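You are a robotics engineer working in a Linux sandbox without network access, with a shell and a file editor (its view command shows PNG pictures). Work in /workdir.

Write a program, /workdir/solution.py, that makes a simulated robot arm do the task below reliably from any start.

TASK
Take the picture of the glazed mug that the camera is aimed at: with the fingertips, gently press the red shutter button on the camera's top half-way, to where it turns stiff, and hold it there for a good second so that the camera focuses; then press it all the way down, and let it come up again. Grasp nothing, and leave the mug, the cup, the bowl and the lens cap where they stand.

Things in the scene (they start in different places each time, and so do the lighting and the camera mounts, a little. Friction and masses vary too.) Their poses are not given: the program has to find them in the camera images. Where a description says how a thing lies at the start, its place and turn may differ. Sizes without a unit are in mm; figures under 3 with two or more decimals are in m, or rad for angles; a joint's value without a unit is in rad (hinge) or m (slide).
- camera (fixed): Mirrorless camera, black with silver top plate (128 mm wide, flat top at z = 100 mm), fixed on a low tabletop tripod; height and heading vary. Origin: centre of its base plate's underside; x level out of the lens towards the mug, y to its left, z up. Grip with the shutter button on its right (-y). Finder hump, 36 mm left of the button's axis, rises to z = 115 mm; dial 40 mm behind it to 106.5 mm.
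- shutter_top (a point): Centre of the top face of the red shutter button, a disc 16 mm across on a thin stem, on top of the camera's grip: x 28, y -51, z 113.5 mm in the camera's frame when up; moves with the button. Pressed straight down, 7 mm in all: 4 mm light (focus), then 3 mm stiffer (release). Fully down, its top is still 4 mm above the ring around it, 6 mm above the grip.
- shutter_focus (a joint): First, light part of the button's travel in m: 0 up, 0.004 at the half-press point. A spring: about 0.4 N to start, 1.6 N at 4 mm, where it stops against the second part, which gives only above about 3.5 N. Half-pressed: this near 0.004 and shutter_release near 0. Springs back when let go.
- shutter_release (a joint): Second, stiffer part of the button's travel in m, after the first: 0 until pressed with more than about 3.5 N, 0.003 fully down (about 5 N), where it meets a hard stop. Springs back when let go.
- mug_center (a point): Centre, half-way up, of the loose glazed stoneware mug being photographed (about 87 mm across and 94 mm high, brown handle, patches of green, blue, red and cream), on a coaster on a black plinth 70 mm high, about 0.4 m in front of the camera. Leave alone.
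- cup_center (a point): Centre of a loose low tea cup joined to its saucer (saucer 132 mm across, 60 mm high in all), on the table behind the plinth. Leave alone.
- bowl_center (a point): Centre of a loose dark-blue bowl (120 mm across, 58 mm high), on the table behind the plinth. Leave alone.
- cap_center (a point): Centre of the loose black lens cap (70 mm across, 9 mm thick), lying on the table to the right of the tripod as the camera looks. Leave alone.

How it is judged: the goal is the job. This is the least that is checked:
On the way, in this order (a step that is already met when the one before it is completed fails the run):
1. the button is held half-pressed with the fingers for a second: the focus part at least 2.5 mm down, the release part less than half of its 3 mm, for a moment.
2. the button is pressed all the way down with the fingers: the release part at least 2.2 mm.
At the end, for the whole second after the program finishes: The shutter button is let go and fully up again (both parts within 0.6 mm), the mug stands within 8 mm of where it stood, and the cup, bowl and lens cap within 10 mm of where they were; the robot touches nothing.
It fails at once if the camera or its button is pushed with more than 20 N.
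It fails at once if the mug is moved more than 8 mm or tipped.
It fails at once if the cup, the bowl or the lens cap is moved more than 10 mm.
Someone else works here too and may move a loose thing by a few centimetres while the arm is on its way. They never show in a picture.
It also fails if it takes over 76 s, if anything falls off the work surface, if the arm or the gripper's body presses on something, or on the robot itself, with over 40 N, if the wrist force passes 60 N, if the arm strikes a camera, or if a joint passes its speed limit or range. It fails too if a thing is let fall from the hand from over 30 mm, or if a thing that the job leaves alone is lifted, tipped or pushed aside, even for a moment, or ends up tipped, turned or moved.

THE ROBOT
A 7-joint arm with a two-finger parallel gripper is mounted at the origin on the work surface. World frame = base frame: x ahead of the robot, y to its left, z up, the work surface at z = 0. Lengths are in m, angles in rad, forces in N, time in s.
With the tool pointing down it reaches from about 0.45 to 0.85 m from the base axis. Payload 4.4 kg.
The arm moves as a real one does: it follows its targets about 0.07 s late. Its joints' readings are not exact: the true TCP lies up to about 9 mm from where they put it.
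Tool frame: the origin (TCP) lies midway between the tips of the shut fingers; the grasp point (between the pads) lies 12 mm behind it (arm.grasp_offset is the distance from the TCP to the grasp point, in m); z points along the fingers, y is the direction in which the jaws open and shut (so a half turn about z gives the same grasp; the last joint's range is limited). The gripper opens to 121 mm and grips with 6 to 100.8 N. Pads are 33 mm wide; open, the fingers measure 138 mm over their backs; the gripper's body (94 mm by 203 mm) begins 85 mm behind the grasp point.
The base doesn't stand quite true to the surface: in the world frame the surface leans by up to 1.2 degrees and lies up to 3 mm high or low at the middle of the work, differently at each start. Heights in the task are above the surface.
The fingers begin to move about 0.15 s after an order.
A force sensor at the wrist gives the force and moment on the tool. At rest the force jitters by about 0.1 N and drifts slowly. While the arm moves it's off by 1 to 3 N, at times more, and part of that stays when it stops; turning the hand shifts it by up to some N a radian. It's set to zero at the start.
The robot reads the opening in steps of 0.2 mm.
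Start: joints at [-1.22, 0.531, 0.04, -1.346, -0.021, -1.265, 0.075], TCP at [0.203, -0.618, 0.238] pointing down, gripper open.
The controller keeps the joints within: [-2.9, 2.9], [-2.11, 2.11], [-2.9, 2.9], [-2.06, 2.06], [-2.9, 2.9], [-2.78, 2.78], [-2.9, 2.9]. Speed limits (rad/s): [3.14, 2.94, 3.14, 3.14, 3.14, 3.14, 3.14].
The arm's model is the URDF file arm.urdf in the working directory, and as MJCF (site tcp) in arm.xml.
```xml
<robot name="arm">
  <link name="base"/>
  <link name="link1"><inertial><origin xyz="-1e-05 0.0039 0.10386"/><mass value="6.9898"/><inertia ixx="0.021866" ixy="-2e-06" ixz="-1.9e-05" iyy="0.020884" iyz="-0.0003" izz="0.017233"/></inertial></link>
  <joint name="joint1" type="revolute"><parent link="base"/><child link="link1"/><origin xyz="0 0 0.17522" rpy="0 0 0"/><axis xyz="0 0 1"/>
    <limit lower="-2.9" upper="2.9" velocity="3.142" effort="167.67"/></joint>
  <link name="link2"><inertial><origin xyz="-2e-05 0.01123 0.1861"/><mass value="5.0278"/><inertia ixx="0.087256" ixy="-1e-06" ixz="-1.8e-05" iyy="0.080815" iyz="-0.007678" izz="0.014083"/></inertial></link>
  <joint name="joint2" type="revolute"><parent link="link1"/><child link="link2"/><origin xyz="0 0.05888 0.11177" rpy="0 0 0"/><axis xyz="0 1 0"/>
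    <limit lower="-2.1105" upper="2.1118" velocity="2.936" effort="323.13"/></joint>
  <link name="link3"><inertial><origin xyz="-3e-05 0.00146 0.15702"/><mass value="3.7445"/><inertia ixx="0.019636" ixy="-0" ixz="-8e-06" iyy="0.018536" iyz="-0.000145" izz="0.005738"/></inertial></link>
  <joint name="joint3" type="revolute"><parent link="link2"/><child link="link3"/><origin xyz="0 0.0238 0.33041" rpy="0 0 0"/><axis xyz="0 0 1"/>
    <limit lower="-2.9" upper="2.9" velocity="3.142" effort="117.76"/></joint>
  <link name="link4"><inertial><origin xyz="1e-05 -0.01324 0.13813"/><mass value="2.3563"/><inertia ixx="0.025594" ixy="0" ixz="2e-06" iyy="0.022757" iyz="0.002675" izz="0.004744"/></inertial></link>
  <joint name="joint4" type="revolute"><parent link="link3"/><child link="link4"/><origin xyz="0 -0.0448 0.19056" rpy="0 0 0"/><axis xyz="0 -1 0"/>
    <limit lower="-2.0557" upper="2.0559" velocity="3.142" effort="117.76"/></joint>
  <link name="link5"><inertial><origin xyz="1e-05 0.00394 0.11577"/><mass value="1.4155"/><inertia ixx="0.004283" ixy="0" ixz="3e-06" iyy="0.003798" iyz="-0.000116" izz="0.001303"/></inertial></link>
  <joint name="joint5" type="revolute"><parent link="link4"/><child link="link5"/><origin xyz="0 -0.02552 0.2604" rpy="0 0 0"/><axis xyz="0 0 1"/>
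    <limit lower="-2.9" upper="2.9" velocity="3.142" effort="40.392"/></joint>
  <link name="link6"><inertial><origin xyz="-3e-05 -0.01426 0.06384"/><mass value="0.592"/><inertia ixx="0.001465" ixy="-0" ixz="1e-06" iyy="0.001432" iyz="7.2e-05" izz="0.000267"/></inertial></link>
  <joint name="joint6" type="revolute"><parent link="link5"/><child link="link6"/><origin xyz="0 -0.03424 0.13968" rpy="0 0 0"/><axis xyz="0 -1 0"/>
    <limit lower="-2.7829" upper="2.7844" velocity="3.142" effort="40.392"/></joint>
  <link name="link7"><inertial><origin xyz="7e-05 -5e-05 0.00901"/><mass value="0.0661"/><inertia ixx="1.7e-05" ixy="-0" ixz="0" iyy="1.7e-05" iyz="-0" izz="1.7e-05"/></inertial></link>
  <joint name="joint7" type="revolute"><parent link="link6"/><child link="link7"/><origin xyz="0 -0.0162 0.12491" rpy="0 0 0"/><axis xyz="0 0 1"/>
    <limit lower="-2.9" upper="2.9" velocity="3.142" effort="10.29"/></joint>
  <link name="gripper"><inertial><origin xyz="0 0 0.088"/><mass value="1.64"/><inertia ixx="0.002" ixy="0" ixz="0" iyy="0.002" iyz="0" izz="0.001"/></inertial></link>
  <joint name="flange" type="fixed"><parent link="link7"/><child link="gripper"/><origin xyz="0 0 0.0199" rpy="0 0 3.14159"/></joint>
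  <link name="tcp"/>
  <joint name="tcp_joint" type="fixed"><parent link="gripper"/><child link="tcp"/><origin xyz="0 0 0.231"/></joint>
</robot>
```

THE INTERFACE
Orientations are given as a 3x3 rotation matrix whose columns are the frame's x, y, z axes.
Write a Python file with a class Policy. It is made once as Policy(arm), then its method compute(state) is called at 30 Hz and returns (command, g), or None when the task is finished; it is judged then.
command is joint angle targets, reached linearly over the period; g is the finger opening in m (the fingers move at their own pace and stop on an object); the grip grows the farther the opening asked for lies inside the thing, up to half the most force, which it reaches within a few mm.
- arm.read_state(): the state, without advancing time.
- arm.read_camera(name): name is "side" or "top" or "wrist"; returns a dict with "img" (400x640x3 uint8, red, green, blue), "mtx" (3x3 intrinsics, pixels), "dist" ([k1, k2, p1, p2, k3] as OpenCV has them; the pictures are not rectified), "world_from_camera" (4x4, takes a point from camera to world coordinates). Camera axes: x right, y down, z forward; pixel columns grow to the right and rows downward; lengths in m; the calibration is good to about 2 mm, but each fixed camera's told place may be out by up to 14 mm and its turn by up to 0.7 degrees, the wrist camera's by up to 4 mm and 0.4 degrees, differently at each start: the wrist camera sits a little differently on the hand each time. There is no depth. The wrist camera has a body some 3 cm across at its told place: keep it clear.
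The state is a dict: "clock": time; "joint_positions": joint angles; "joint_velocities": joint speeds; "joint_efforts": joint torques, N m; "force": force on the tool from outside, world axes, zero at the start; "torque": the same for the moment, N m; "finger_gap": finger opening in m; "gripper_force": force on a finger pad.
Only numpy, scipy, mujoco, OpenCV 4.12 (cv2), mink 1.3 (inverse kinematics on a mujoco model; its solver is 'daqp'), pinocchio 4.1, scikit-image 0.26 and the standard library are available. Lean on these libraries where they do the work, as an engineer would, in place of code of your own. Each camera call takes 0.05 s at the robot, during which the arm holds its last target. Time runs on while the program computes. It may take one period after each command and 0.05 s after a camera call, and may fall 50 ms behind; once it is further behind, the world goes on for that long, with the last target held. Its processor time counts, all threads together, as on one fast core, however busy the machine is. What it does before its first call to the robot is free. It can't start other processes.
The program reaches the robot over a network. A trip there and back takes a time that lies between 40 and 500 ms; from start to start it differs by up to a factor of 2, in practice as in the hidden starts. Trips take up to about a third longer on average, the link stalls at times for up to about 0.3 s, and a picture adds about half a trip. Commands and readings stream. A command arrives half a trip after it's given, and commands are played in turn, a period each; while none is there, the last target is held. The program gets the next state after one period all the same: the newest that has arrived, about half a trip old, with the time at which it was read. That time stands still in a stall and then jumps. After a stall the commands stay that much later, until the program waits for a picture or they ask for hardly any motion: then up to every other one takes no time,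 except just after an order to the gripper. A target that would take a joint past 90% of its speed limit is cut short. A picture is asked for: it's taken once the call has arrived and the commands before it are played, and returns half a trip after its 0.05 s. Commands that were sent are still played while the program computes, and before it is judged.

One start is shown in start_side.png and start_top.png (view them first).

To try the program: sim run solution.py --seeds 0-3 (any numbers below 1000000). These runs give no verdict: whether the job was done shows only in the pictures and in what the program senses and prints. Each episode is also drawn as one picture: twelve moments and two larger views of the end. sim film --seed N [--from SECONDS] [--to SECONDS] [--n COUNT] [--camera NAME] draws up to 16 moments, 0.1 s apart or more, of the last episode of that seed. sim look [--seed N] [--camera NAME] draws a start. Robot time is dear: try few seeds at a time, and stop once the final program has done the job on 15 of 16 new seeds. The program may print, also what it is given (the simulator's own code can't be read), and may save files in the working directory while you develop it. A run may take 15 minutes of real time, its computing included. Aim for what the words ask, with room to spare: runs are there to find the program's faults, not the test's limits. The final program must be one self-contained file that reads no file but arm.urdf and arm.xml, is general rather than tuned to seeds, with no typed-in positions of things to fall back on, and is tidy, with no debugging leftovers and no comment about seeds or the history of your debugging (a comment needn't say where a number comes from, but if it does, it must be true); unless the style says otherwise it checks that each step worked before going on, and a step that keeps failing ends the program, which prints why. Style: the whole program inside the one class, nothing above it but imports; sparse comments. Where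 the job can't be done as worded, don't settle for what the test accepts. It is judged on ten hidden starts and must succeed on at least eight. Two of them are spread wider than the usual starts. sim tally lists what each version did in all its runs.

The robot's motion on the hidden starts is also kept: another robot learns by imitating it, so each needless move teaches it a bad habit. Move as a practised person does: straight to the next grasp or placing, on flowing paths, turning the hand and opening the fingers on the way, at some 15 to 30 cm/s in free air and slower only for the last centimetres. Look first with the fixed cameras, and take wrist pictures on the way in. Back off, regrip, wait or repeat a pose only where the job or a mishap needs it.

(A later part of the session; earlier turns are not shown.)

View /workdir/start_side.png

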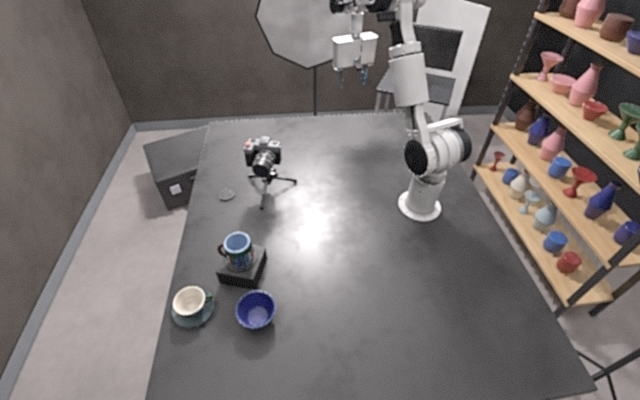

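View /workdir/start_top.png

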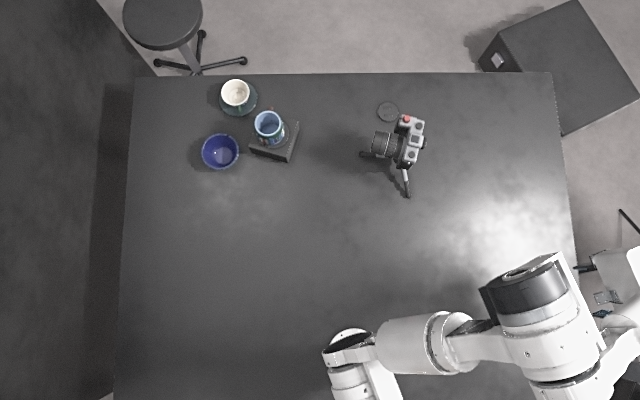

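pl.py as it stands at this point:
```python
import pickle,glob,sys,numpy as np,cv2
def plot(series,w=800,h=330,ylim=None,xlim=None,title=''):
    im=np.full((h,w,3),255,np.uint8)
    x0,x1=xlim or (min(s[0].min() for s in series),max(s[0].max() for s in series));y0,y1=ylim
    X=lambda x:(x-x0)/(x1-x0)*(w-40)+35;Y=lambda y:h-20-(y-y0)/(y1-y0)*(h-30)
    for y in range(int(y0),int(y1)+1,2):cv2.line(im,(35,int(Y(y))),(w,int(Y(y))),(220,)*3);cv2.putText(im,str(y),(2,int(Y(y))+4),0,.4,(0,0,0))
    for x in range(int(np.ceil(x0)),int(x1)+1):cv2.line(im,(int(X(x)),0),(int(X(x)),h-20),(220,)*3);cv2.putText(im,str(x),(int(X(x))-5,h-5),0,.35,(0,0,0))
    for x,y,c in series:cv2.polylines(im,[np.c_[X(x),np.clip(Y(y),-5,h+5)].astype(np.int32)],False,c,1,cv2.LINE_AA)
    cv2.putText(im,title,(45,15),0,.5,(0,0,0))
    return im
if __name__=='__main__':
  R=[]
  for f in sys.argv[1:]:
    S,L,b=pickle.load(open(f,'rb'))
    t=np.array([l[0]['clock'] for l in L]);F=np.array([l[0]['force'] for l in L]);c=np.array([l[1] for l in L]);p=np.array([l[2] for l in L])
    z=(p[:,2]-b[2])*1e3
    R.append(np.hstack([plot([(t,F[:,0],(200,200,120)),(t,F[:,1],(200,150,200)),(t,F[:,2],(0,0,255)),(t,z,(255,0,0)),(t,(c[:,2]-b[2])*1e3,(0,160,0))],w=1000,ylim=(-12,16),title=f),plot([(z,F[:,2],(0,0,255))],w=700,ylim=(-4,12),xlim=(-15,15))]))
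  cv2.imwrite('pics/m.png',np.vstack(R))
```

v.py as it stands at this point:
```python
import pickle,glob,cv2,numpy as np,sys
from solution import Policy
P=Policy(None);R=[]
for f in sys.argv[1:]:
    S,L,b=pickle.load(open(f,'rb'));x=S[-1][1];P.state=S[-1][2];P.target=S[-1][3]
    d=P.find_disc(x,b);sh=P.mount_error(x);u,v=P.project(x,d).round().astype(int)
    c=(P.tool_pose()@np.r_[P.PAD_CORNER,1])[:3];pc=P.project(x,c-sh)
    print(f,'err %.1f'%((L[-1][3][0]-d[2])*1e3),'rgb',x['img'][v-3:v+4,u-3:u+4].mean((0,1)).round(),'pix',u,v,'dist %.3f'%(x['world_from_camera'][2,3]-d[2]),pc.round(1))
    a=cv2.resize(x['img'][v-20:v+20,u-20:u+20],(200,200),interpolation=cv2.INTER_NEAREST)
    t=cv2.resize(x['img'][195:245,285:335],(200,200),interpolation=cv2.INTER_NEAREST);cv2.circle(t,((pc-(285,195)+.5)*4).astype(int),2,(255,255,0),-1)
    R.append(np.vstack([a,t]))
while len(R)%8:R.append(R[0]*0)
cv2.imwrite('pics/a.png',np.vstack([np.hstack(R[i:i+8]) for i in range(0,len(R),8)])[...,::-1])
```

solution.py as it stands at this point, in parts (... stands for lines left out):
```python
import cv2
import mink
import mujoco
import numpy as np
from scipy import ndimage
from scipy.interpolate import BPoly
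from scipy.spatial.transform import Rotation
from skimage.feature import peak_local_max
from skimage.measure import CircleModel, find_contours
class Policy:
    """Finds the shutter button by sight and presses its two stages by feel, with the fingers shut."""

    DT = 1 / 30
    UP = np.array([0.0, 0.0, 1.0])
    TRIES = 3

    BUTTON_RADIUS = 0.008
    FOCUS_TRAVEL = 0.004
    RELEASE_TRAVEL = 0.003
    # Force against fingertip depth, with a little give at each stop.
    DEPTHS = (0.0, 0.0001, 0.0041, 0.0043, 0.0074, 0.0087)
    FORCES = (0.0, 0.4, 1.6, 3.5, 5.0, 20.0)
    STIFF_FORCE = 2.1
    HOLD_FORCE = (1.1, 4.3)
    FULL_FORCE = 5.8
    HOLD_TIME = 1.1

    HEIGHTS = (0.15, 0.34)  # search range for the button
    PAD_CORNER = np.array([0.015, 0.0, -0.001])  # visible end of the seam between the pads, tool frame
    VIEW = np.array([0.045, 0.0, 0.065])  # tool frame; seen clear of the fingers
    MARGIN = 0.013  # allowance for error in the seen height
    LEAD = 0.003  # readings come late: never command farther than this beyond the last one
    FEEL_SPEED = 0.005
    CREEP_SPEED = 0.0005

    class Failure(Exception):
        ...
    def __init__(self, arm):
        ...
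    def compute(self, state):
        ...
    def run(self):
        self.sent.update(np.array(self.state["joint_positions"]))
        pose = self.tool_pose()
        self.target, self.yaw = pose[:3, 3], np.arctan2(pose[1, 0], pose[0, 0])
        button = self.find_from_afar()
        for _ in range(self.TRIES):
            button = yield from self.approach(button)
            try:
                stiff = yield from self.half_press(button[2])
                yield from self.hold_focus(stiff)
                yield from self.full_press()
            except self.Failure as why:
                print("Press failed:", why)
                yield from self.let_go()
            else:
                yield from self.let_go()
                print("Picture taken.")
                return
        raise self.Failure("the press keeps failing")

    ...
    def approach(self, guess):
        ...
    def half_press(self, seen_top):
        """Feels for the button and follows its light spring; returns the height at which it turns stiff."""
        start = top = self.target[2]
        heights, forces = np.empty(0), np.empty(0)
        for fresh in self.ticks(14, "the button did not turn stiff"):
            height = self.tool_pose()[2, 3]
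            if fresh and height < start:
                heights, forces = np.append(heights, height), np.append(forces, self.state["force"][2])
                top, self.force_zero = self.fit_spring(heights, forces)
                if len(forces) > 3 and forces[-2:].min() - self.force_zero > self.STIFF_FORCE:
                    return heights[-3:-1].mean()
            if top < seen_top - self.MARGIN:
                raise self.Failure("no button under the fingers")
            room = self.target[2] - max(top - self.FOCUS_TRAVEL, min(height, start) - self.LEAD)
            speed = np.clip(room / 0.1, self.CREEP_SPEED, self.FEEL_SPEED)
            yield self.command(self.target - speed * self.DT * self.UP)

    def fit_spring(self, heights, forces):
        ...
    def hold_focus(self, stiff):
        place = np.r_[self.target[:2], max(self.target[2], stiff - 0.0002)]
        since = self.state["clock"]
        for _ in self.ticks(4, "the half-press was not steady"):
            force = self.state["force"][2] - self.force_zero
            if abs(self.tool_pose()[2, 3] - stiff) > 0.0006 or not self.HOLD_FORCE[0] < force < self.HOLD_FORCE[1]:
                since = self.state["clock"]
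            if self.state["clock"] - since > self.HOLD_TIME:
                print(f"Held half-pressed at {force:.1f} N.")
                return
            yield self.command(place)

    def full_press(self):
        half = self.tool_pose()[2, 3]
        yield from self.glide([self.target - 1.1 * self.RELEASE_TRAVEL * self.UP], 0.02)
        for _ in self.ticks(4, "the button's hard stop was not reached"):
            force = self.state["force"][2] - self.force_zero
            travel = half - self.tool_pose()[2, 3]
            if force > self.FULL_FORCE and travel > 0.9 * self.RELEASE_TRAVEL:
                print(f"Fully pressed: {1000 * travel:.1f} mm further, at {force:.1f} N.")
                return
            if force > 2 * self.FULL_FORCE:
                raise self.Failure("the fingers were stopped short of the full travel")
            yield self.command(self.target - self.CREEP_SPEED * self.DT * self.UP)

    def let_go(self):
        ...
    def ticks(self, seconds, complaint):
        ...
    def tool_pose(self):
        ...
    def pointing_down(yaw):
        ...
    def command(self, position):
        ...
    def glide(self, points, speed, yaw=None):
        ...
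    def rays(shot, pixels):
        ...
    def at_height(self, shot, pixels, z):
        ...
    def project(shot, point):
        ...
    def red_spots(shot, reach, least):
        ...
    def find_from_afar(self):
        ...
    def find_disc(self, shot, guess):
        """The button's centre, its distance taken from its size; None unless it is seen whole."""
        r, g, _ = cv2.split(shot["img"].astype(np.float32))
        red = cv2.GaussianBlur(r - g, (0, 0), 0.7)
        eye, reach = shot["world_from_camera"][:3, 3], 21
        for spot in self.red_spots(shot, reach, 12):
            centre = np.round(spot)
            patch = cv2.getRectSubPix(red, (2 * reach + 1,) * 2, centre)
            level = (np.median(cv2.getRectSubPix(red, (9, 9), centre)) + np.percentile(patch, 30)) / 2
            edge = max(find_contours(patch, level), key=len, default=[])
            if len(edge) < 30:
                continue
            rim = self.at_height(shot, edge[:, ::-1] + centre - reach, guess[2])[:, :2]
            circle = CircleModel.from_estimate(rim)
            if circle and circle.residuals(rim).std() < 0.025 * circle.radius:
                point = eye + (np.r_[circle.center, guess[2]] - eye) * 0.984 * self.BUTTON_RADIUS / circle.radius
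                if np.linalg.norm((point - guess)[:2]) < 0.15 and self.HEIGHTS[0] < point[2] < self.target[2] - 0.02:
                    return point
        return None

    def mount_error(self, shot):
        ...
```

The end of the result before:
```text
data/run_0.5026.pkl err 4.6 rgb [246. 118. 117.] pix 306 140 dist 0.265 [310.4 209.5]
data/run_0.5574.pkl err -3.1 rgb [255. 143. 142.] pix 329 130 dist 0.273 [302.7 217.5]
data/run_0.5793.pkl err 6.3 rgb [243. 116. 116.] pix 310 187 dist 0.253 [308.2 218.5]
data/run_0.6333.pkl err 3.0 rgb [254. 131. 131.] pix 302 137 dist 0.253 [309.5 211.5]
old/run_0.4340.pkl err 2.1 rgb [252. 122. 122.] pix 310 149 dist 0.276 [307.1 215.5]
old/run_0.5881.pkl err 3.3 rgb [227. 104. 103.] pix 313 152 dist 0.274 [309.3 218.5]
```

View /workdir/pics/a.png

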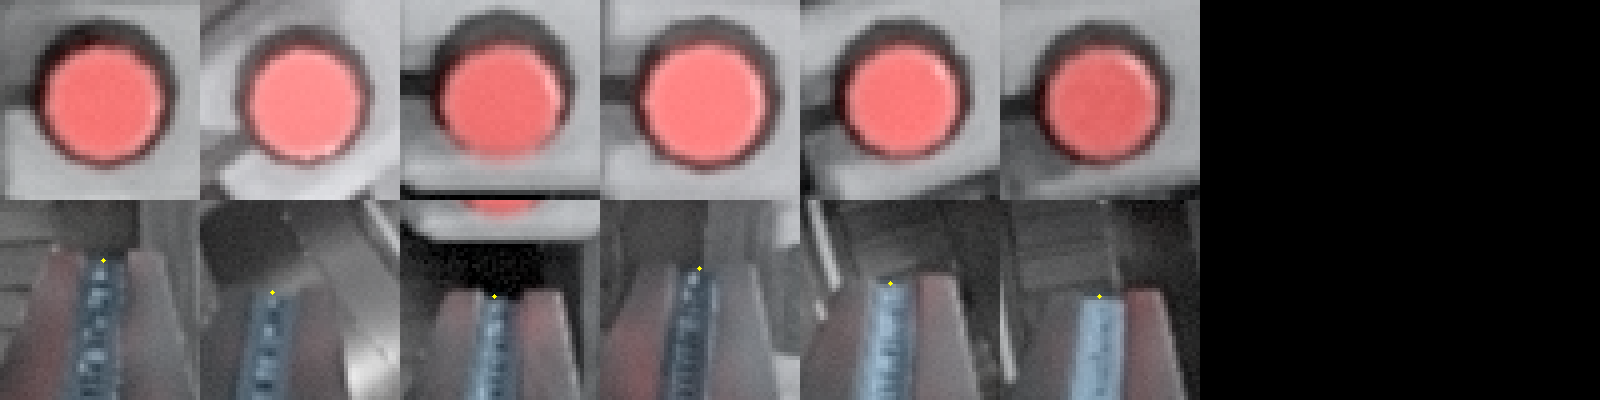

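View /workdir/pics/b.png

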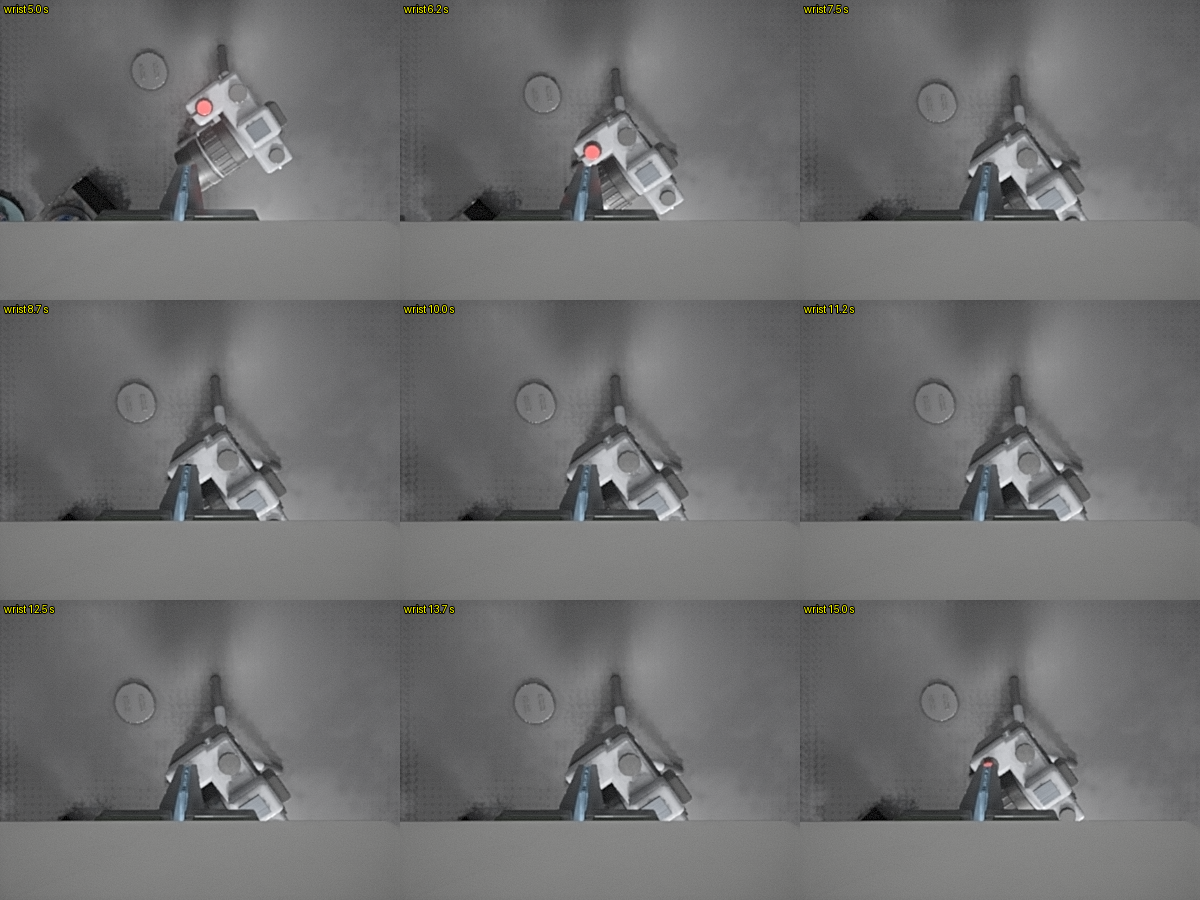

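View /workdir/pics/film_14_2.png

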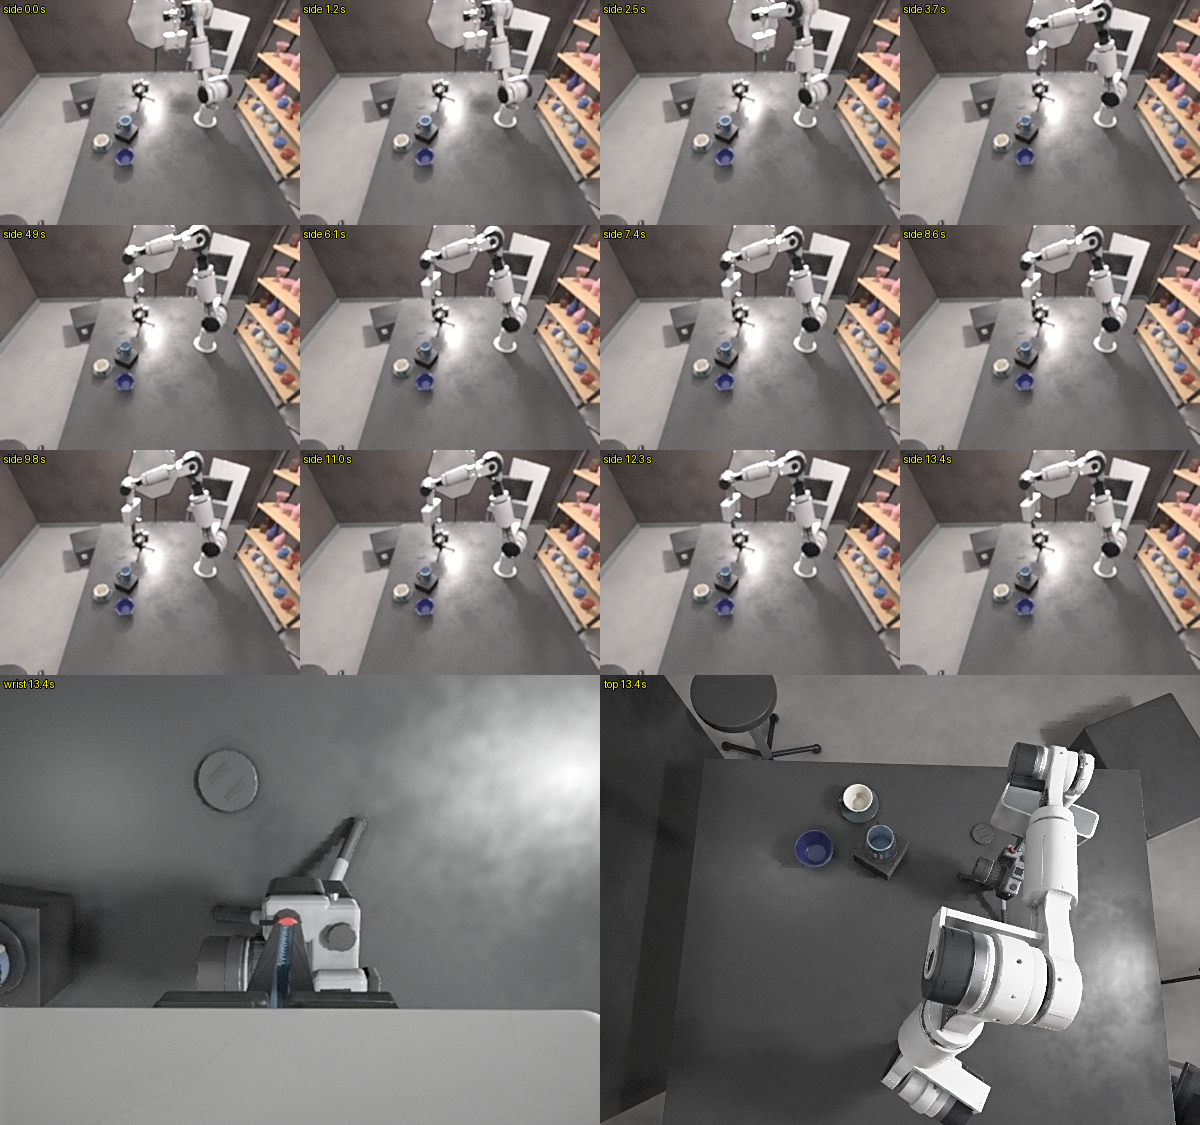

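```bash
cd /workdir; python - <<'E'
s=open('solution.py').read()
for a,b in [('0.984 * self.BUTTON_RADIUS','self.SEEN_RADIUS'),('    BUTTON_RADIUS = 0.008\n','    SEEN_RADIUS = 0.00778  # the red outline lies a little inside the 8 mm rim\n'),
 ('seen_top - self.MARGIN','seen_top - 2 * self.MARGIN'),('0.0, 0.065]','0.0, 0.07]'),('stiff - 0.0002','stiff - 0.00015'),
 ('''                if np.linalg.norm((point - guess)[:2]) < 0.15 and self.HEIGHTS[0] < point[2] < self.target[2] - 0.02:
''','''                near = np.linalg.norm((point - guess)[:2]) < 0.15
                if near and self.HEIGHTS[0] < point[2] < self.target[2] - self.MARGIN:
'''),
 ('''                    return heights[-3:-1].mean()
''','''                    print(f"The button turned stiff {1000 * (seen_top - height):.1f} mm below its seen top.")
                    return heights[-3:-1].mean()
''')]:
    assert a in s,a; s=s.replace(a,b)
open('solution.py','w').write(s)
E
mv data/run* old; cat solution.py log_tail.py > dev.py; sim run dev.py --seeds 14,20,25,35,38; python pl.py data/run*; python v.py data/run*
```

View /workdir/pics/m.png

```text
seed 14: ran (14.61 s)
  peaks (forces smoothed over 0.04 s; joint_speed as a share of its limit): {'wrist_N': 6.61, 'joint_speed': 0.13}
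  printed:
    afar [ 0.599 -0.02   0.266] wrist-afar [  5.  -12.    1.9] pics 3
    The button turned stiff 3.7 mm below its seen top.
    Held half-pressed at 3.5 N.
    Fully pressed: 3.1 mm further, at 5.8 N.
    Picture taken.
    felt-seen mm 0.4 zero 0.04 0.6038
seed 20: ran (15.62 s)
  peaks (forces smoothed over 0.04 s; joint_speed as a share of its limit): {'wrist_N': 6.64, 'joint_speed': 0.16}
  printed:
    afar [ 0.487 -0.19   0.34 ] wrist-afar [ 26.8 -17.5 -92.5] pics 4
    The button turned stiff 5.5 mm below its seen top.
    Held half-pressed at 3.5 N.
    Fully pressed: 3.1 mm further, at 6.0 N.
    Picture taken.
    felt-seen mm -1.3 zero 0.10 0.5137
seed 25: ran (15.11 s)
  peaks (forces smoothed over 0.04 s; joint_speed as a share of its limit): {'wrist_N': 7.44, 'joint_speed': 0.11}
  printed:
    afar [ 0.647 -0.169  0.262] wrist-afar [14.7 -0.7 13.4] pics 3
    The button turned stiff 5.9 mm below its seen top.
    Held half-pressed at 3.4 N.
    Fully pressed: 2.9 mm further, at 5.9 N.
    Picture taken.
    felt-seen mm -1.7 zero 0.18 0.6612
seed 35: ran (12.75 s)
  peaks (forces smoothed over 0.04 s; joint_speed as a share of its limit): {'wrist_N': 6.56, 'joint_speed': 0.15}
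  printed:
    afar [ 0.484 -0.069  0.236] wrist-afar [-3.   6.5 11.6] pics 3
    The button turned stiff -0.2 mm below its seen top.
    Held half-pressed at 3.2 N.
    Fully pressed: 2.9 mm further, at 5.8 N.
    Picture taken.
    felt-seen mm 4.4 zero -0.01 0.4806
seed 38: ran (13.07 s)
  peaks (forces smoothed over 0.04 s; joint_speed as a share of its limit): {'wrist_N': 7.08, 'joint_speed': 0.14}
  printed:
    afar [ 0.431 -0.266  0.272] wrist-afar [ -3.7 -11.3  -2.6] pics 3
    The button turned stiff 0.9 mm below its seen top.
    Held half-pressed at 3.4 N.
    Fully pressed: 3.1 mm further, at 5.9 N.
    Picture taken.
    felt-seen mm 3.1 zero 0.06 0.4275
seed 14 drawn, picture: /workdir/pics/film_19_14.png
seed 20 drawn, picture: /workdir/pics/film_19_20.png
seed 25 drawn, picture: /workdir/pics/film_19_25.png
seed 35 drawn, picture: /workdir/pics/film_19_35.png
seed 38 drawn, picture: /workdir/pics/film_19_38.png
5 run
data/run_0.4275.pkl err 3.1 rgb [244. 114. 113.] pix 328 146 dist 0.283 [309.  218.5]
data/run_0.4806.pkl err 4.4 rgb [233. 110. 110.] pix 305 157 dist 0.269 [309.9 217.5]
data/run_0.5137.pkl err -1.3 rgb [242. 117. 117.] pix 311 147 dist 0.280 [307.  215.5]
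data/run_0.6038.pkl err 0.4 rgb [252. 123. 122.] pix 328 142 dist 0.279 [308.9 217.5]
data/run_0.6612.pkl err -1.7 rgb [246. 120. 119.] pix 302 131 dist 0.267 [303.3 217.5]
```

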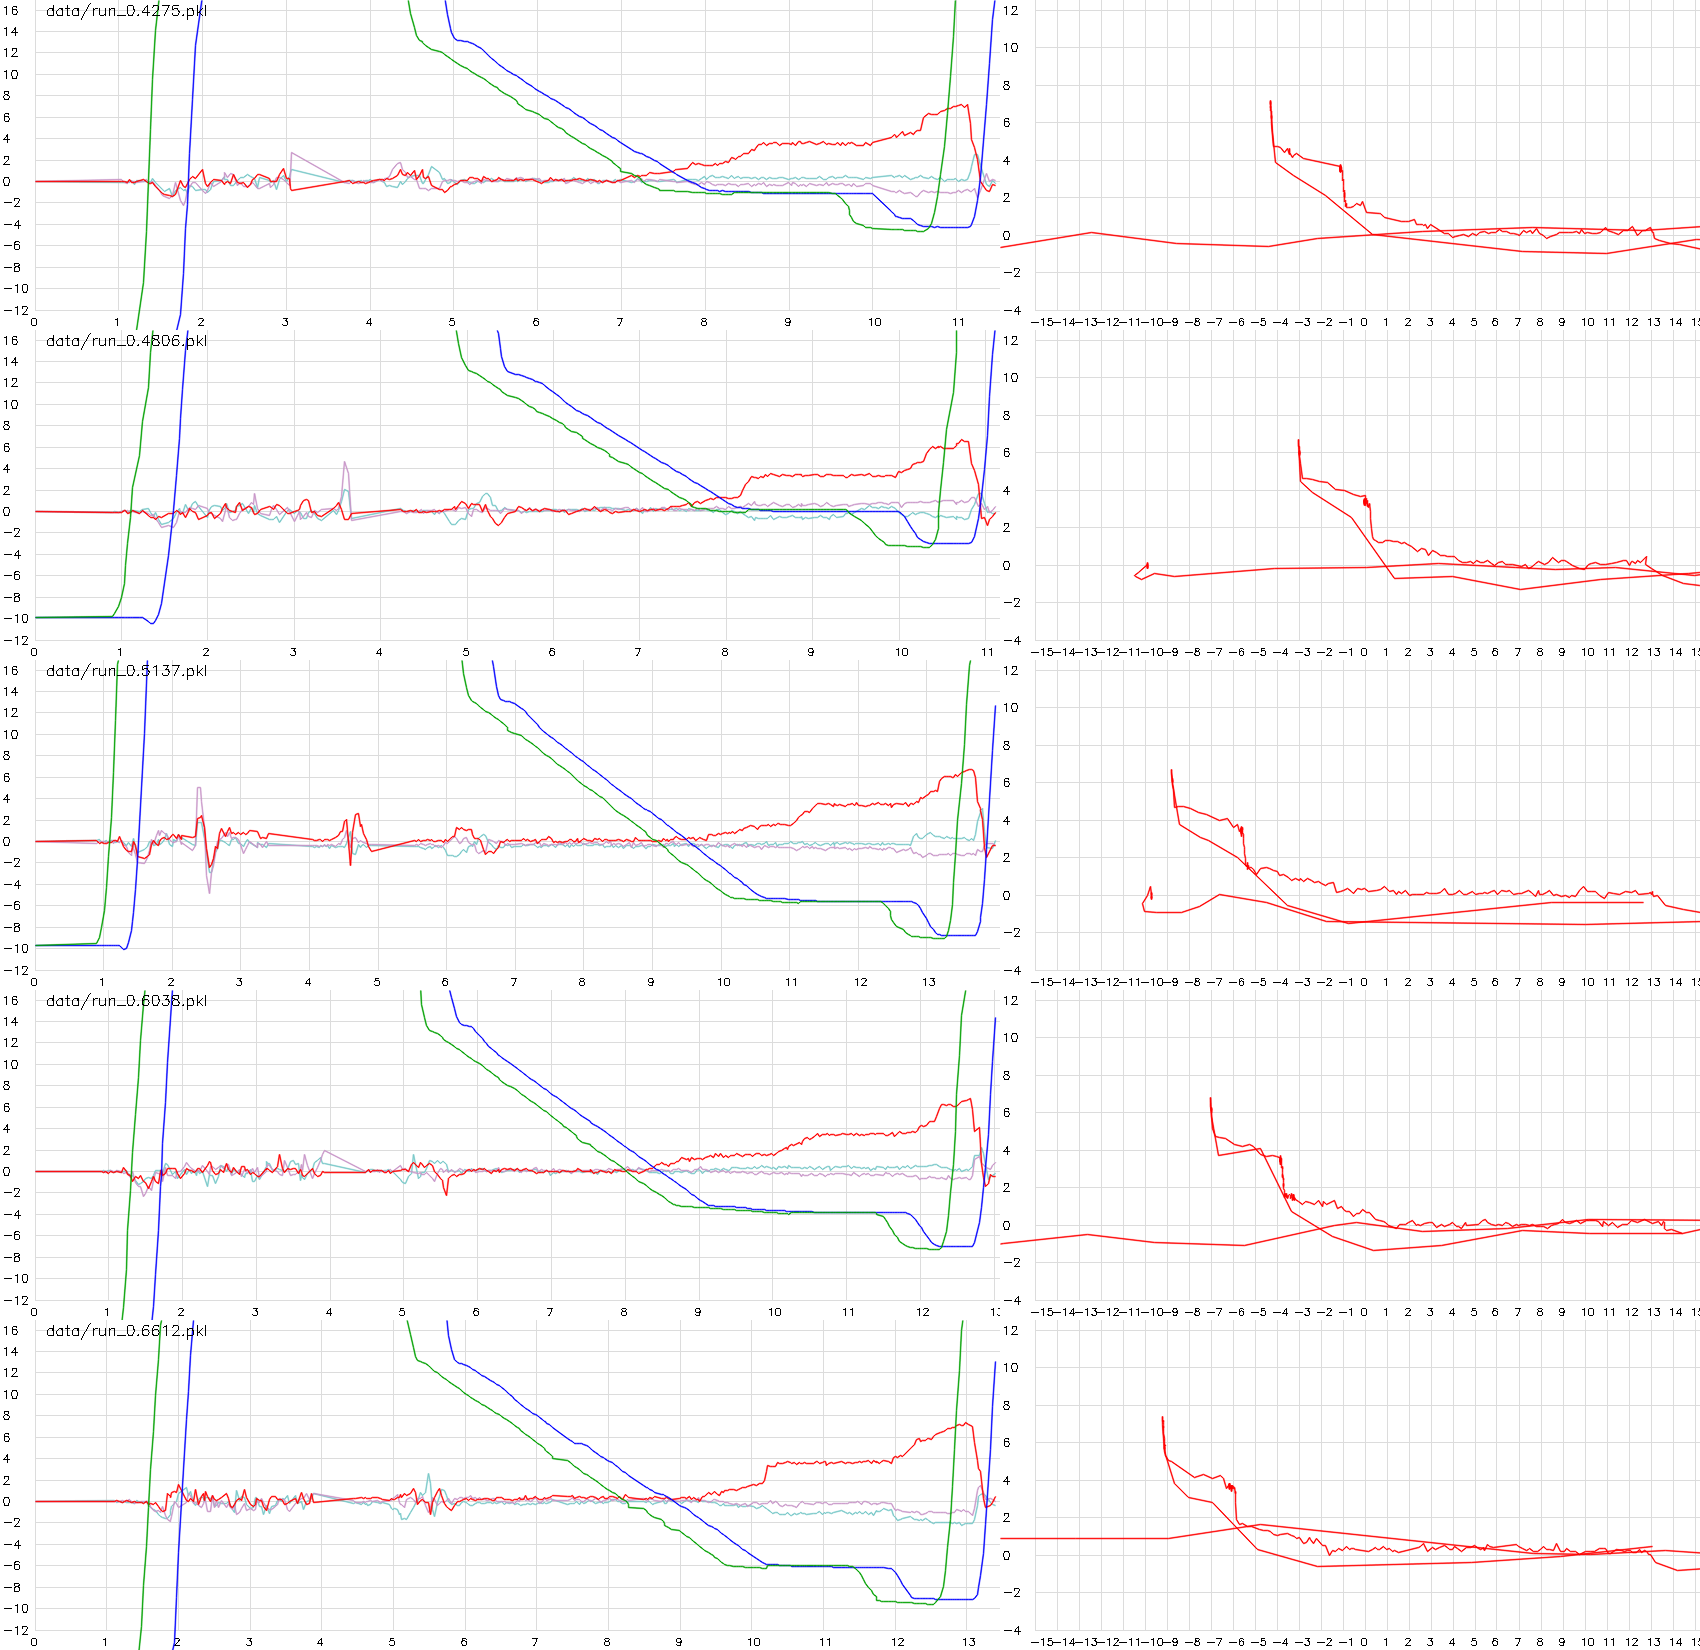

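```bash
cd /workdir; python - <<'E'
s=open('solution.py').read()
for a,b in [('heights[-3:-1].mean()','heights[-2]'),('stiff - 0.00015','stiff - 0.0001'),('self.full_press()','self.full_press(stiff)'),
('''full_press(self):
        half = self.tool_pose()[2, 3]
''','full_press(self, stiff):\n'),('travel = half -','travel = stiff -'),('0.9 * self.RELEASE','0.85 * self.RELEASE')]:
    assert a in s,a; s=s.replace(a,b)
open('solution.py','w').write(s)
E
sim run solution.py --seeds 1000-1007
```

```text
seed 1000: ran (16.32 s)
  peaks (forces smoothed over 0.04 s; joint_speed as a share of its limit): {'wrist_N': 7.28, 'joint_speed': 0.15}
  printed:
    The button turned stiff 3.7 mm below its seen top.
    Held half-pressed at 3.5 N.
    Fully pressed: 3.3 mm further, at 5.9 N.
    Picture taken.
seed 1001: ran (13.92 s)
  peaks (forces smoothed over 0.04 s; joint_speed as a share of its limit): {'wrist_N': 6.91, 'joint_speed': 0.13}
  printed:
    The button turned stiff 5.0 mm below its seen top.
    Held half-pressed at 3.5 N.
    Fully pressed: 3.2 mm further, at 6.1 N.
    Picture taken.
seed 1002: ran (12.67 s)
  peaks (forces smoothed over 0.04 s; joint_speed as a share of its limit): {'wrist_N': 6.33, 'joint_speed': 0.11}
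  printed:
    The button turned stiff 3.4 mm below its seen top.
    Held half-pressed at 3.3 N.
    Fully pressed: 3.2 mm further, at 5.8 N.
    Picture taken.
seed 1003: ran (13.39 s)
  peaks (forces smoothed over 0.04 s; joint_speed as a share of its limit): {'wrist_N': 6.37, 'joint_speed': 0.12}
  printed:
    The button turned stiff 5.2 mm below its seen top.
    Held half-pressed at 3.4 N.
    Fully pressed: 3.3 mm further, at 6.0 N.
    Picture taken.
seed 1004: ran (17.12 s)
  peaks (forces smoothed over 0.04 s; joint_speed as a share of its limit): {'wrist_N': 6.95, 'joint_speed': 0.11}
  printed:
    The button turned stiff 6.2 mm below its seen top.
    Held half-pressed at 3.4 N.
    Fully pressed: 3.3 mm further, at 5.9 N.
    Picture taken.
seed 1005: ran (13.57 s)
  peaks (forces smoothed over 0.04 s; joint_speed as a share of its limit): {'wrist_N': 6.36, 'joint_speed': 0.14}
  printed:
    The button turned stiff 6.8 mm below its seen top.
    Held half-pressed at 3.4 N.
    Fully pressed: 3.2 mm further, at 5.9 N.
    Picture taken.
seed 1006: ran (13.25 s)
  peaks (forces smoothed over 0.04 s; joint_speed as a share of its limit): {'wrist_N': 6.61, 'joint_speed': 0.11}
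  printed:
    The button turned stiff 0.9 mm below its seen top.
    Held half-pressed at 3.4 N.
    Fully pressed: 3.3 mm further, at 6.0 N.
    Picture taken.
seed 1007: ran (16.18 s)
  peaks (forces smoothed over 0.04 s; joint_speed as a share of its limit): {'wrist_N': 6.85, 'joint_speed': 0.13}
  printed:
    The button turned stiff 5.6 mm below its seen top.
    Held half-pressed at 3.3 N.
    Fully pressed: 3.3 mm further, at 5.9 N.
    Picture taken.
seed 1000 drawn, picture: /workdir/pics/film_27_1000.png
seed 1001 drawn, picture: /workdir/pics/film_27_1001.png
seed 1002 drawn, picture: /workdir/pics/film_27_1002.png
seed 1003 drawn, picture: /workdir/pics/film_27_1003.png
seed 1004 drawn, picture: /workdir/pics/film_27_1004.png
seed 1005 drawn, picture: /workdir/pics/film_27_1005.png
seed 1006 drawn, picture: /workdir/pics/film_27_1006.png
seed 1007 drawn, picture: /workdir/pics/film_27_1007.png
8 run
```

```bash
cd /workdir; sim run solution.py --seeds 1008-1015 | grep -v drawn; sim tally; python -c "
import cv2,glob,numpy as np
T=[cv2.resize(cv2.imread(glob.glob(f'pics/film_*_{s}.png')[0])[675:],(600,225),interpolation=cv2.INTER_AREA) for s in range(1000,1016)]
T+=[T[0]*0]*2
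cv2.imwrite('pics/m.png',np.vstack([np.hstack(T[i:i+3]) for i in range(0,18,3)]))"; sed -n 1,175p solution.py
```

View /workdir/pics/m.png

```text
seed 1008: ran (16.21 s)
  peaks (forces smoothed over 0.04 s; joint_speed as a share of its limit): {'wrist_N': 6.6, 'joint_speed': 0.11}
  printed:
    The button turned stiff 11.6 mm below its seen top.
    Held half-pressed at 3.5 N.
    Fully pressed: 3.3 mm further, at 6.0 N.
    Picture taken.
seed 1009: ran (15.47 s)
  peaks (forces smoothed over 0.04 s; joint_speed as a share of its limit): {'wrist_N': 6.92, 'joint_speed': 0.11}
  printed:
    The button turned stiff 4.0 mm below its seen top.
    Held half-pressed at 3.6 N.
    Fully pressed: 3.2 mm further, at 5.8 N.
    Picture taken.
seed 1010: ran (13.64 s)
  peaks (forces smoothed over 0.04 s; joint_speed as a share of its limit): {'wrist_N': 6.37, 'joint_speed': 0.13}
  printed:
    The button turned stiff 1.7 mm below its seen top.
    Held half-pressed at 3.6 N.
    Fully pressed: 3.3 mm further, at 5.9 N.
    Picture taken.
seed 1011: ran (14.3 s)
  peaks (forces smoothed over 0.04 s; joint_speed as a share of its limit): {'wrist_N': 6.42, 'joint_speed': 0.12}
  printed:
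    The button turned stiff 4.2 mm below its seen top.
    Held half-pressed at 3.5 N.
    Fully pressed: 3.3 mm further, at 5.8 N.
    Picture taken.
seed 1012: ran (16.8 s)
  peaks (forces smoothed over 0.04 s; joint_speed as a share of its limit): {'wrist_N': 7.06, 'joint_speed': 0.12}
  printed:
    The button turned stiff 6.8 mm below its seen top.
    Held half-pressed at 3.4 N.
    Fully pressed: 3.3 mm further, at 5.8 N.
    Picture taken.
seed 1013: ran (14.27 s)
  peaks (forces smoothed over 0.04 s; joint_speed as a share of its limit): {'wrist_N': 6.82, 'joint_speed': 0.12}
  printed:
    The button turned stiff 11.3 mm below its seen top.
    Held half-pressed at 3.4 N.
    Fully pressed: 3.2 mm further, at 5.8 N.
    Picture taken.
seed 1014: ran (16.69 s)
  peaks (forces smoothed over 0.04 s; joint_speed as a share of its limit): {'wrist_N': 6.92, 'joint_speed': 0.14}
  printed:
    The button turned stiff 6.9 mm below its seen top.
    Held half-pressed at 3.6 N.
    Fully pressed: 3.3 mm further, at 5.9 N.
    Picture taken.
seed 1015: ran (15.12 s)
  peaks (forces smoothed over 0.04 s; joint_speed as a share of its limit): {'wrist_N': 6.89, 'joint_speed': 0.13}
  printed:
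    The button turned stiff 2.6 mm below its seen top.
    Held half-pressed at 3.3 N.
    Fully pressed: 3.3 mm further, at 6.0 N.
    Picture taken.
8 run
version 1, probe.py: 3 runs, on seeds 0-2; peak wrist force 0 N, highest fall 0 mm, largest shift of a thing to be left alone 0 mm
version 2, exp.py: 3 runs, on seeds 0-2; peak wrist force 66 N, highest fall 0 mm, largest shift of a thing to be left alone 0 mm
version 3, dev.py: 4 runs, on seeds 0-3; peak wrist force 8 N, highest fall 0 mm, largest shift of a thing to be left alone 0 mm
version 4, dev.py: 4 runs, on seeds 1-2,4-5; peak wrist force 9 N, highest fall 0 mm, largest shift of a thing to be left alone 0 mm
version 5, dev.py: 5 runs, on seeds 14,20,25,35,38; peak wrist force 7 N, highest fall 0 mm, largest shift of a thing to be left alone 0 mm
version 6, solution.py as it stands: 16 runs, on seeds 1000-1015; peak wrist force 7 N, highest fall 0 mm, largest shift of a thing to be left alone 0 mm
import cv2
import mink
import mujoco
import numpy as np
from scipy import ndimage
from scipy.interpolate import BPoly
from scipy.spatial.transform import Rotation
from skimage.feature import peak_local_max
from skimage.measure import CircleModel, find_contours


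class Policy:
    """Finds the shutter button by sight and presses its two stages by feel, with the fingers shut."""

    DT = 1 / 30
    UP = np.array([0.0, 0.0, 1.0])
    TRIES = 3

    SEEN_RADIUS = 0.00778  # the red outline lies a little inside the 8 mm rim
    FOCUS_TRAVEL = 0.004
    RELEASE_TRAVEL = 0.003
    # Force against fingertip depth, with a little give at each stop.
    DEPTHS = (0.0, 0.0001, 0.0041, 0.0043, 0.0074, 0.0087)
    FORCES = (0.0, 0.4, 1.6, 3.5, 5.0, 20.0)
    STIFF_FORCE = 2.1
    HOLD_FORCE = (1.1, 4.3)
    FULL_FORCE = 5.8
    HOLD_TIME = 1.1

    HEIGHTS = (0.15, 0.34)  # search range for the button
    PAD_CORNER = np.array([0.015, 0.0, -0.001])  # visible end of the seam between the pads, tool frame
    VIEW = np.array([0.045, 0.0, 0.07])  # tool frame; seen clear of the fingers
    MARGIN = 0.013  # allowance for error in the seen height
    LEAD = 0.003  # readings come late: never command farther than this beyond the last one
    FEEL_SPEED = 0.005
    CREEP_SPEED = 0.0005

    class Failure(Exception):
        pass

    def __init__(self, arm):
        self.arm = arm
        model = mujoco.MjModel.from_xml_path("arm.xml")
        self.sent = mink.Configuration(model)
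        self.sensed = mink.Configuration(model)
        self.task = mink.FrameTask("tcp", "site", position_cost=1.0, orientation_cost=0.5)
        self.limits = [mink.ConfigurationLimit(model, min_distance_from_limits=0.03),
                       mink.VelocityLimit(model, {f"joint{i}": 2.0 for i in range(1, 8)})]
        self.state = self.target = self.yaw = self.free_force = self.force_zero = None
        self.script = self.run()

    def compute(self, state):
        self.state = state
        try:
            return next(self.script, None)
        except self.Failure as why:
            print("Giving up:", why)
            return None

    def run(self):
        self.sent.update(np.array(self.state["joint_positions"]))
        pose = self.tool_pose()
        self.target, self.yaw = pose[:3, 3], np.arctan2(pose[1, 0], pose[0, 0])
        button = self.find_from_afar()
        for _ in range(self.TRIES):
            button = yield from self.approach(button)
            try:
                stiff = yield from self.half_press(button[2])
                yield from self.hold_focus(stiff)
                yield from self.full_press(stiff)
            except self.Failure as why:
                print("Press failed:", why)
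                yield from self.let_go()
            else:
                yield from self.let_go()
                print("Picture taken.")
                return
        raise self.Failure("the press keeps failing")

    # Steps

    def approach(self, guess):
        yaw = np.arctan2(guess[1], guess[0])
        for _ in range(self.TRIES + 1):
            view = guess - self.pointing_down(yaw) @ self.VIEW
            crest = (self.target + view) / 2
            crest[2] = max(crest[2], view[2] + 0.1 * np.linalg.norm(view - self.target))
            yield from self.glide([crest, view], 0.28, yaw)
            for _ in range(3):
                yield self.command(view)
            shot = self.arm.read_camera("wrist")
            self.state = self.arm.read_state()
            disc, shift = self.find_disc(shot, guess), self.mount_error(shot)
            if disc is None or shift is None:
                print("No clear wrist view of the", "button." if disc is None else "fingertips.")
                guess = guess - self.pointing_down(yaw) @ (0.02, 0.01, 0.005)
            elif view[2] - disc[2] > 1.6 * self.VIEW[2]:  # too far off to trust the height
                guess = disc + shift
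            else:
                button = disc + shift
                self.free_force = self.state["force"][2]
                start = button + self.MARGIN * self.UP
                drop = (view[2] - start[2]) * self.UP
                yield from self.glide([start + 0.7 * drop, start + 0.3 * drop, start], 0.15)
                return button
        raise self.Failure("the wrist camera gets no clear view of the button")

    def half_press(self, seen_top):
        """Feels for the button and follows its light spring; returns the height at which it turns stiff."""
        start = top = self.target[2]
        heights, forces = np.empty(0), np.empty(0)
        for fresh in self.ticks(14, "the button did not turn stiff"):
            height = self.tool_pose()[2, 3]
            if fresh and height < start:
                heights, forces = np.append(heights, height), np.append(forces, self.state["force"][2])
                top, self.force_zero = self.fit_spring(heights, forces)
                if len(forces) > 3 and forces[-2:].min() - self.force_zero > self.STIFF_FORCE:
                    print(f"The button turned stiff {1000 * (seen_top - height):.1f} mm below its seen top.")
                    return heights[-2]
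            if top < seen_top - 2 * self.MARGIN:
                raise self.Failure("no button under the fingers")
            room = self.target[2] - max(top - self.FOCUS_TRAVEL, min(height, start) - self.LEAD)
            speed = np.clip(room / 0.1, self.CREEP_SPEED, self.FEEL_SPEED)
            yield self.command(self.target - speed * self.DT * self.UP)

    def fit_spring(self, heights, forces):
        """Height of the button's top and the sensor's zero that best explain the readings."""
        recent = heights < heights.min() + 2 * self.FOCUS_TRAVEL
        heights, forces = heights[recent], forces[recent]
        tops = heights.min() + np.arange(0, self.DEPTHS[-1], 5e-5)
        rest = forces - np.interp(tops[:, None] - heights, self.DEPTHS, self.FORCES)
        rest = np.c_[np.full(len(tops), self.free_force), rest]
        # Weighted by distance travelled, so that standing still does not drag the fit.
        weights = np.r_[5e-4, np.clip(-np.diff(heights, prepend=heights[0]), 1e-6, 3e-4)]
        zeros = np.average(rest, axis=1, weights=weights)
        best = np.argmin((rest - zeros[:, None]) ** 2 @ weights)
        return tops[best], zeros[best]

    def hold_focus(self, stiff):
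        place = np.r_[self.target[:2], max(self.target[2], stiff - 0.0001)]
        since = self.state["clock"]
        for _ in self.ticks(4, "the half-press was not steady"):
            force = self.state["force"][2] - self.force_zero
            if abs(self.tool_pose()[2, 3] - stiff) > 0.0006 or not self.HOLD_FORCE[0] < force < self.HOLD_FORCE[1]:
                since = self.state["clock"]
            if self.state["clock"] - since > self.HOLD_TIME:
                print(f"Held half-pressed at {force:.1f} N.")
                return
            yield self.command(place)

    def full_press(self, stiff):
        yield from self.glide([self.target - 1.1 * self.RELEASE_TRAVEL * self.UP], 0.02)
        for _ in self.ticks(4, "the button's hard stop was not reached"):
            force = self.state["force"][2] - self.force_zero
            travel = stiff - self.tool_pose()[2, 3]
            if force > self.FULL_FORCE and travel > 0.85 * self.RELEASE_TRAVEL:
                print(f"Fully pressed: {1000 * travel:.1f} mm further, at {force:.1f} N.")
                return
            if force > 2 * self.FULL_FORCE:
                raise self.Failure("the fingers were stopped short of the full travel")
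            yield self.command(self.target - self.CREEP_SPEED * self.DT * self.UP)

    def let_go(self):
        yield from self.glide([self.target + 0.04 * self.UP], 0.15)
        for _ in self.ticks(3, "the fingers did not come clear of the button"):
            if self.tool_pose()[2, 3] > self.target[2] - 0.02:
                return
            yield self.command(self.target)

    def ticks(self, seconds, complaint):
        """Tells each period whether the reading is new; fails when the time runs out."""
        clock = None
        for _ in range(round(seconds / self.DT)):
            fresh, clock = self.state["clock"] != clock, self.state["clock"]
            yield fresh
```

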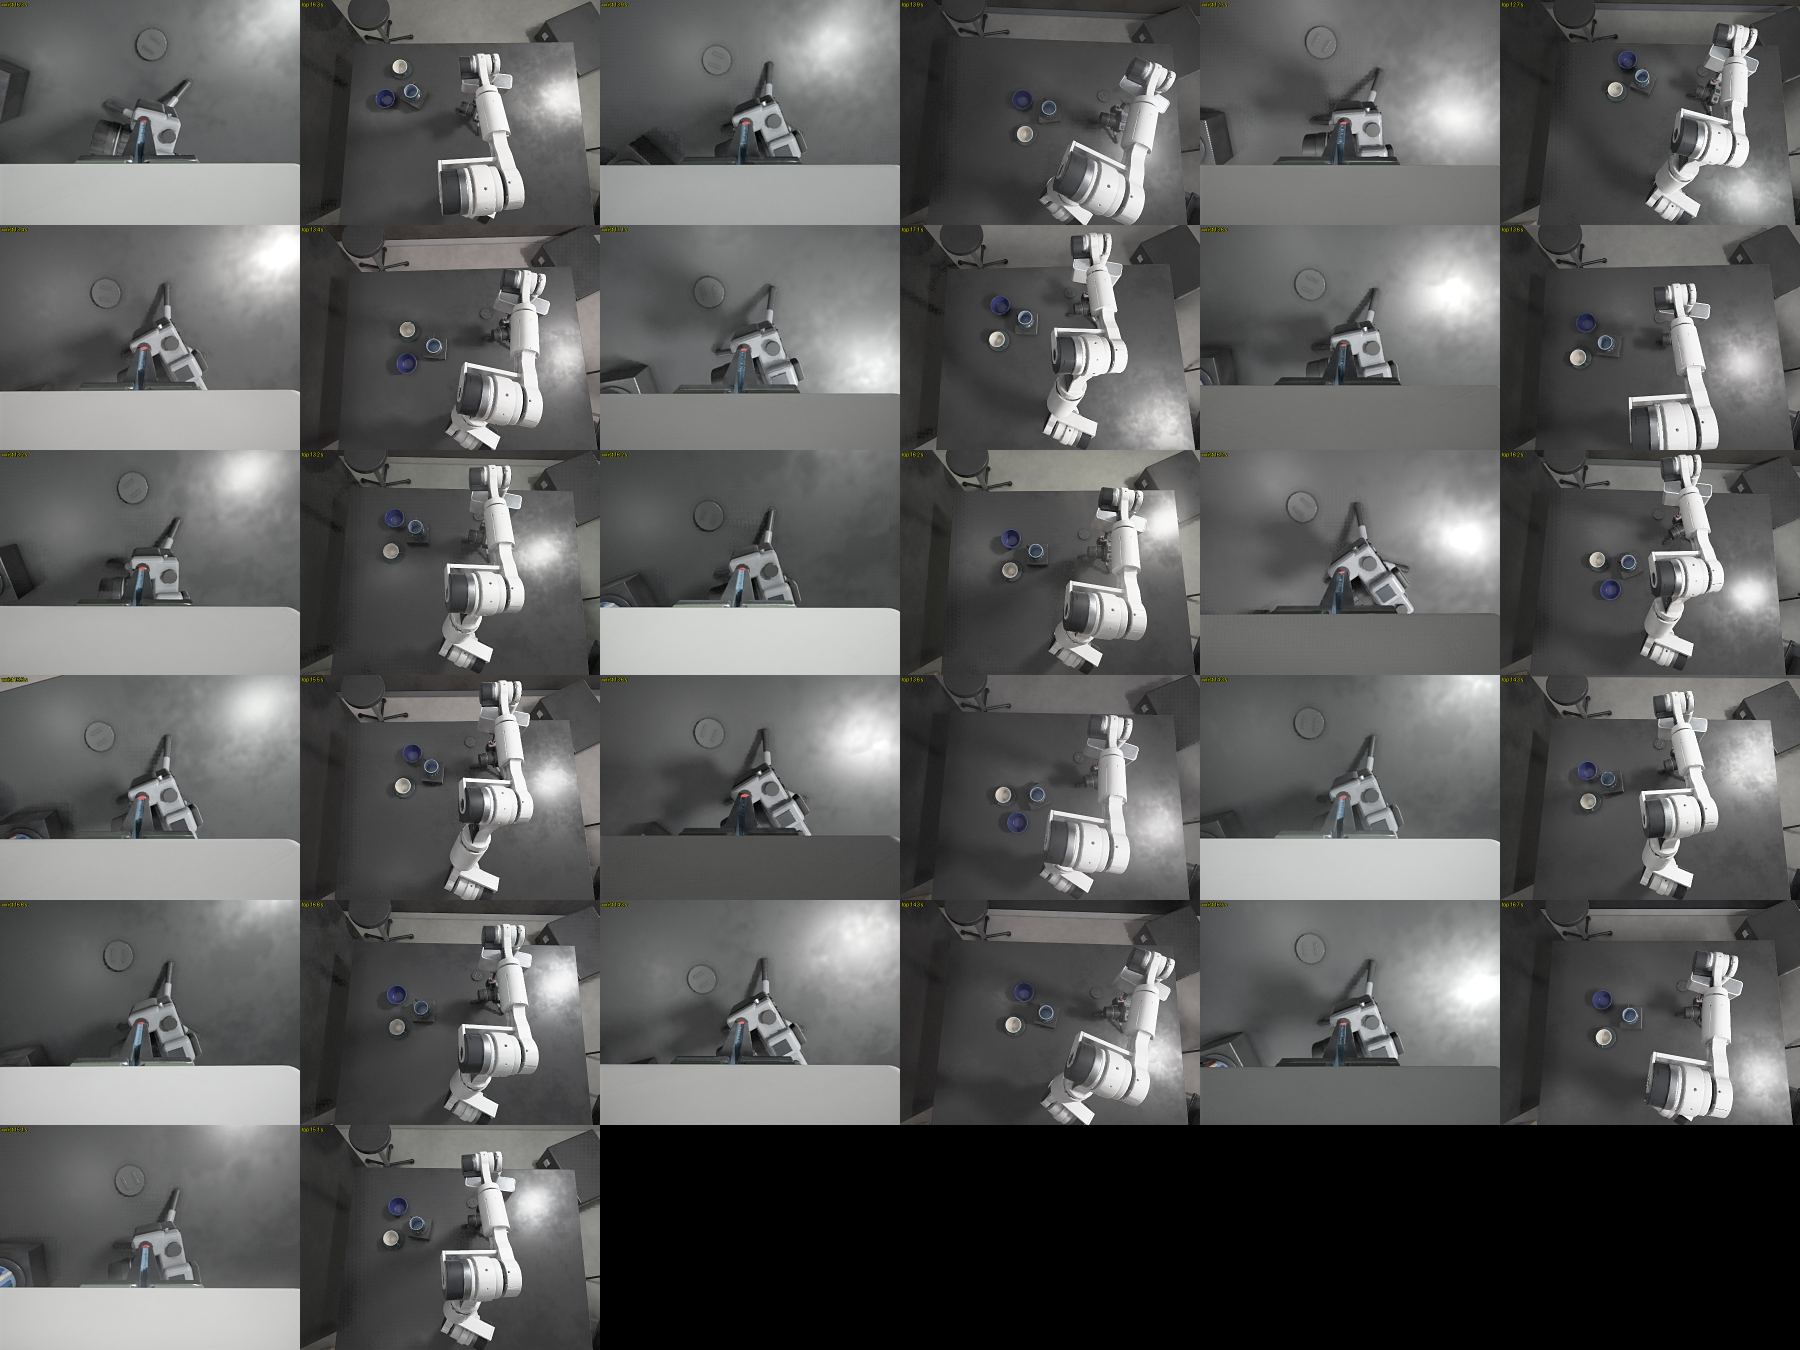

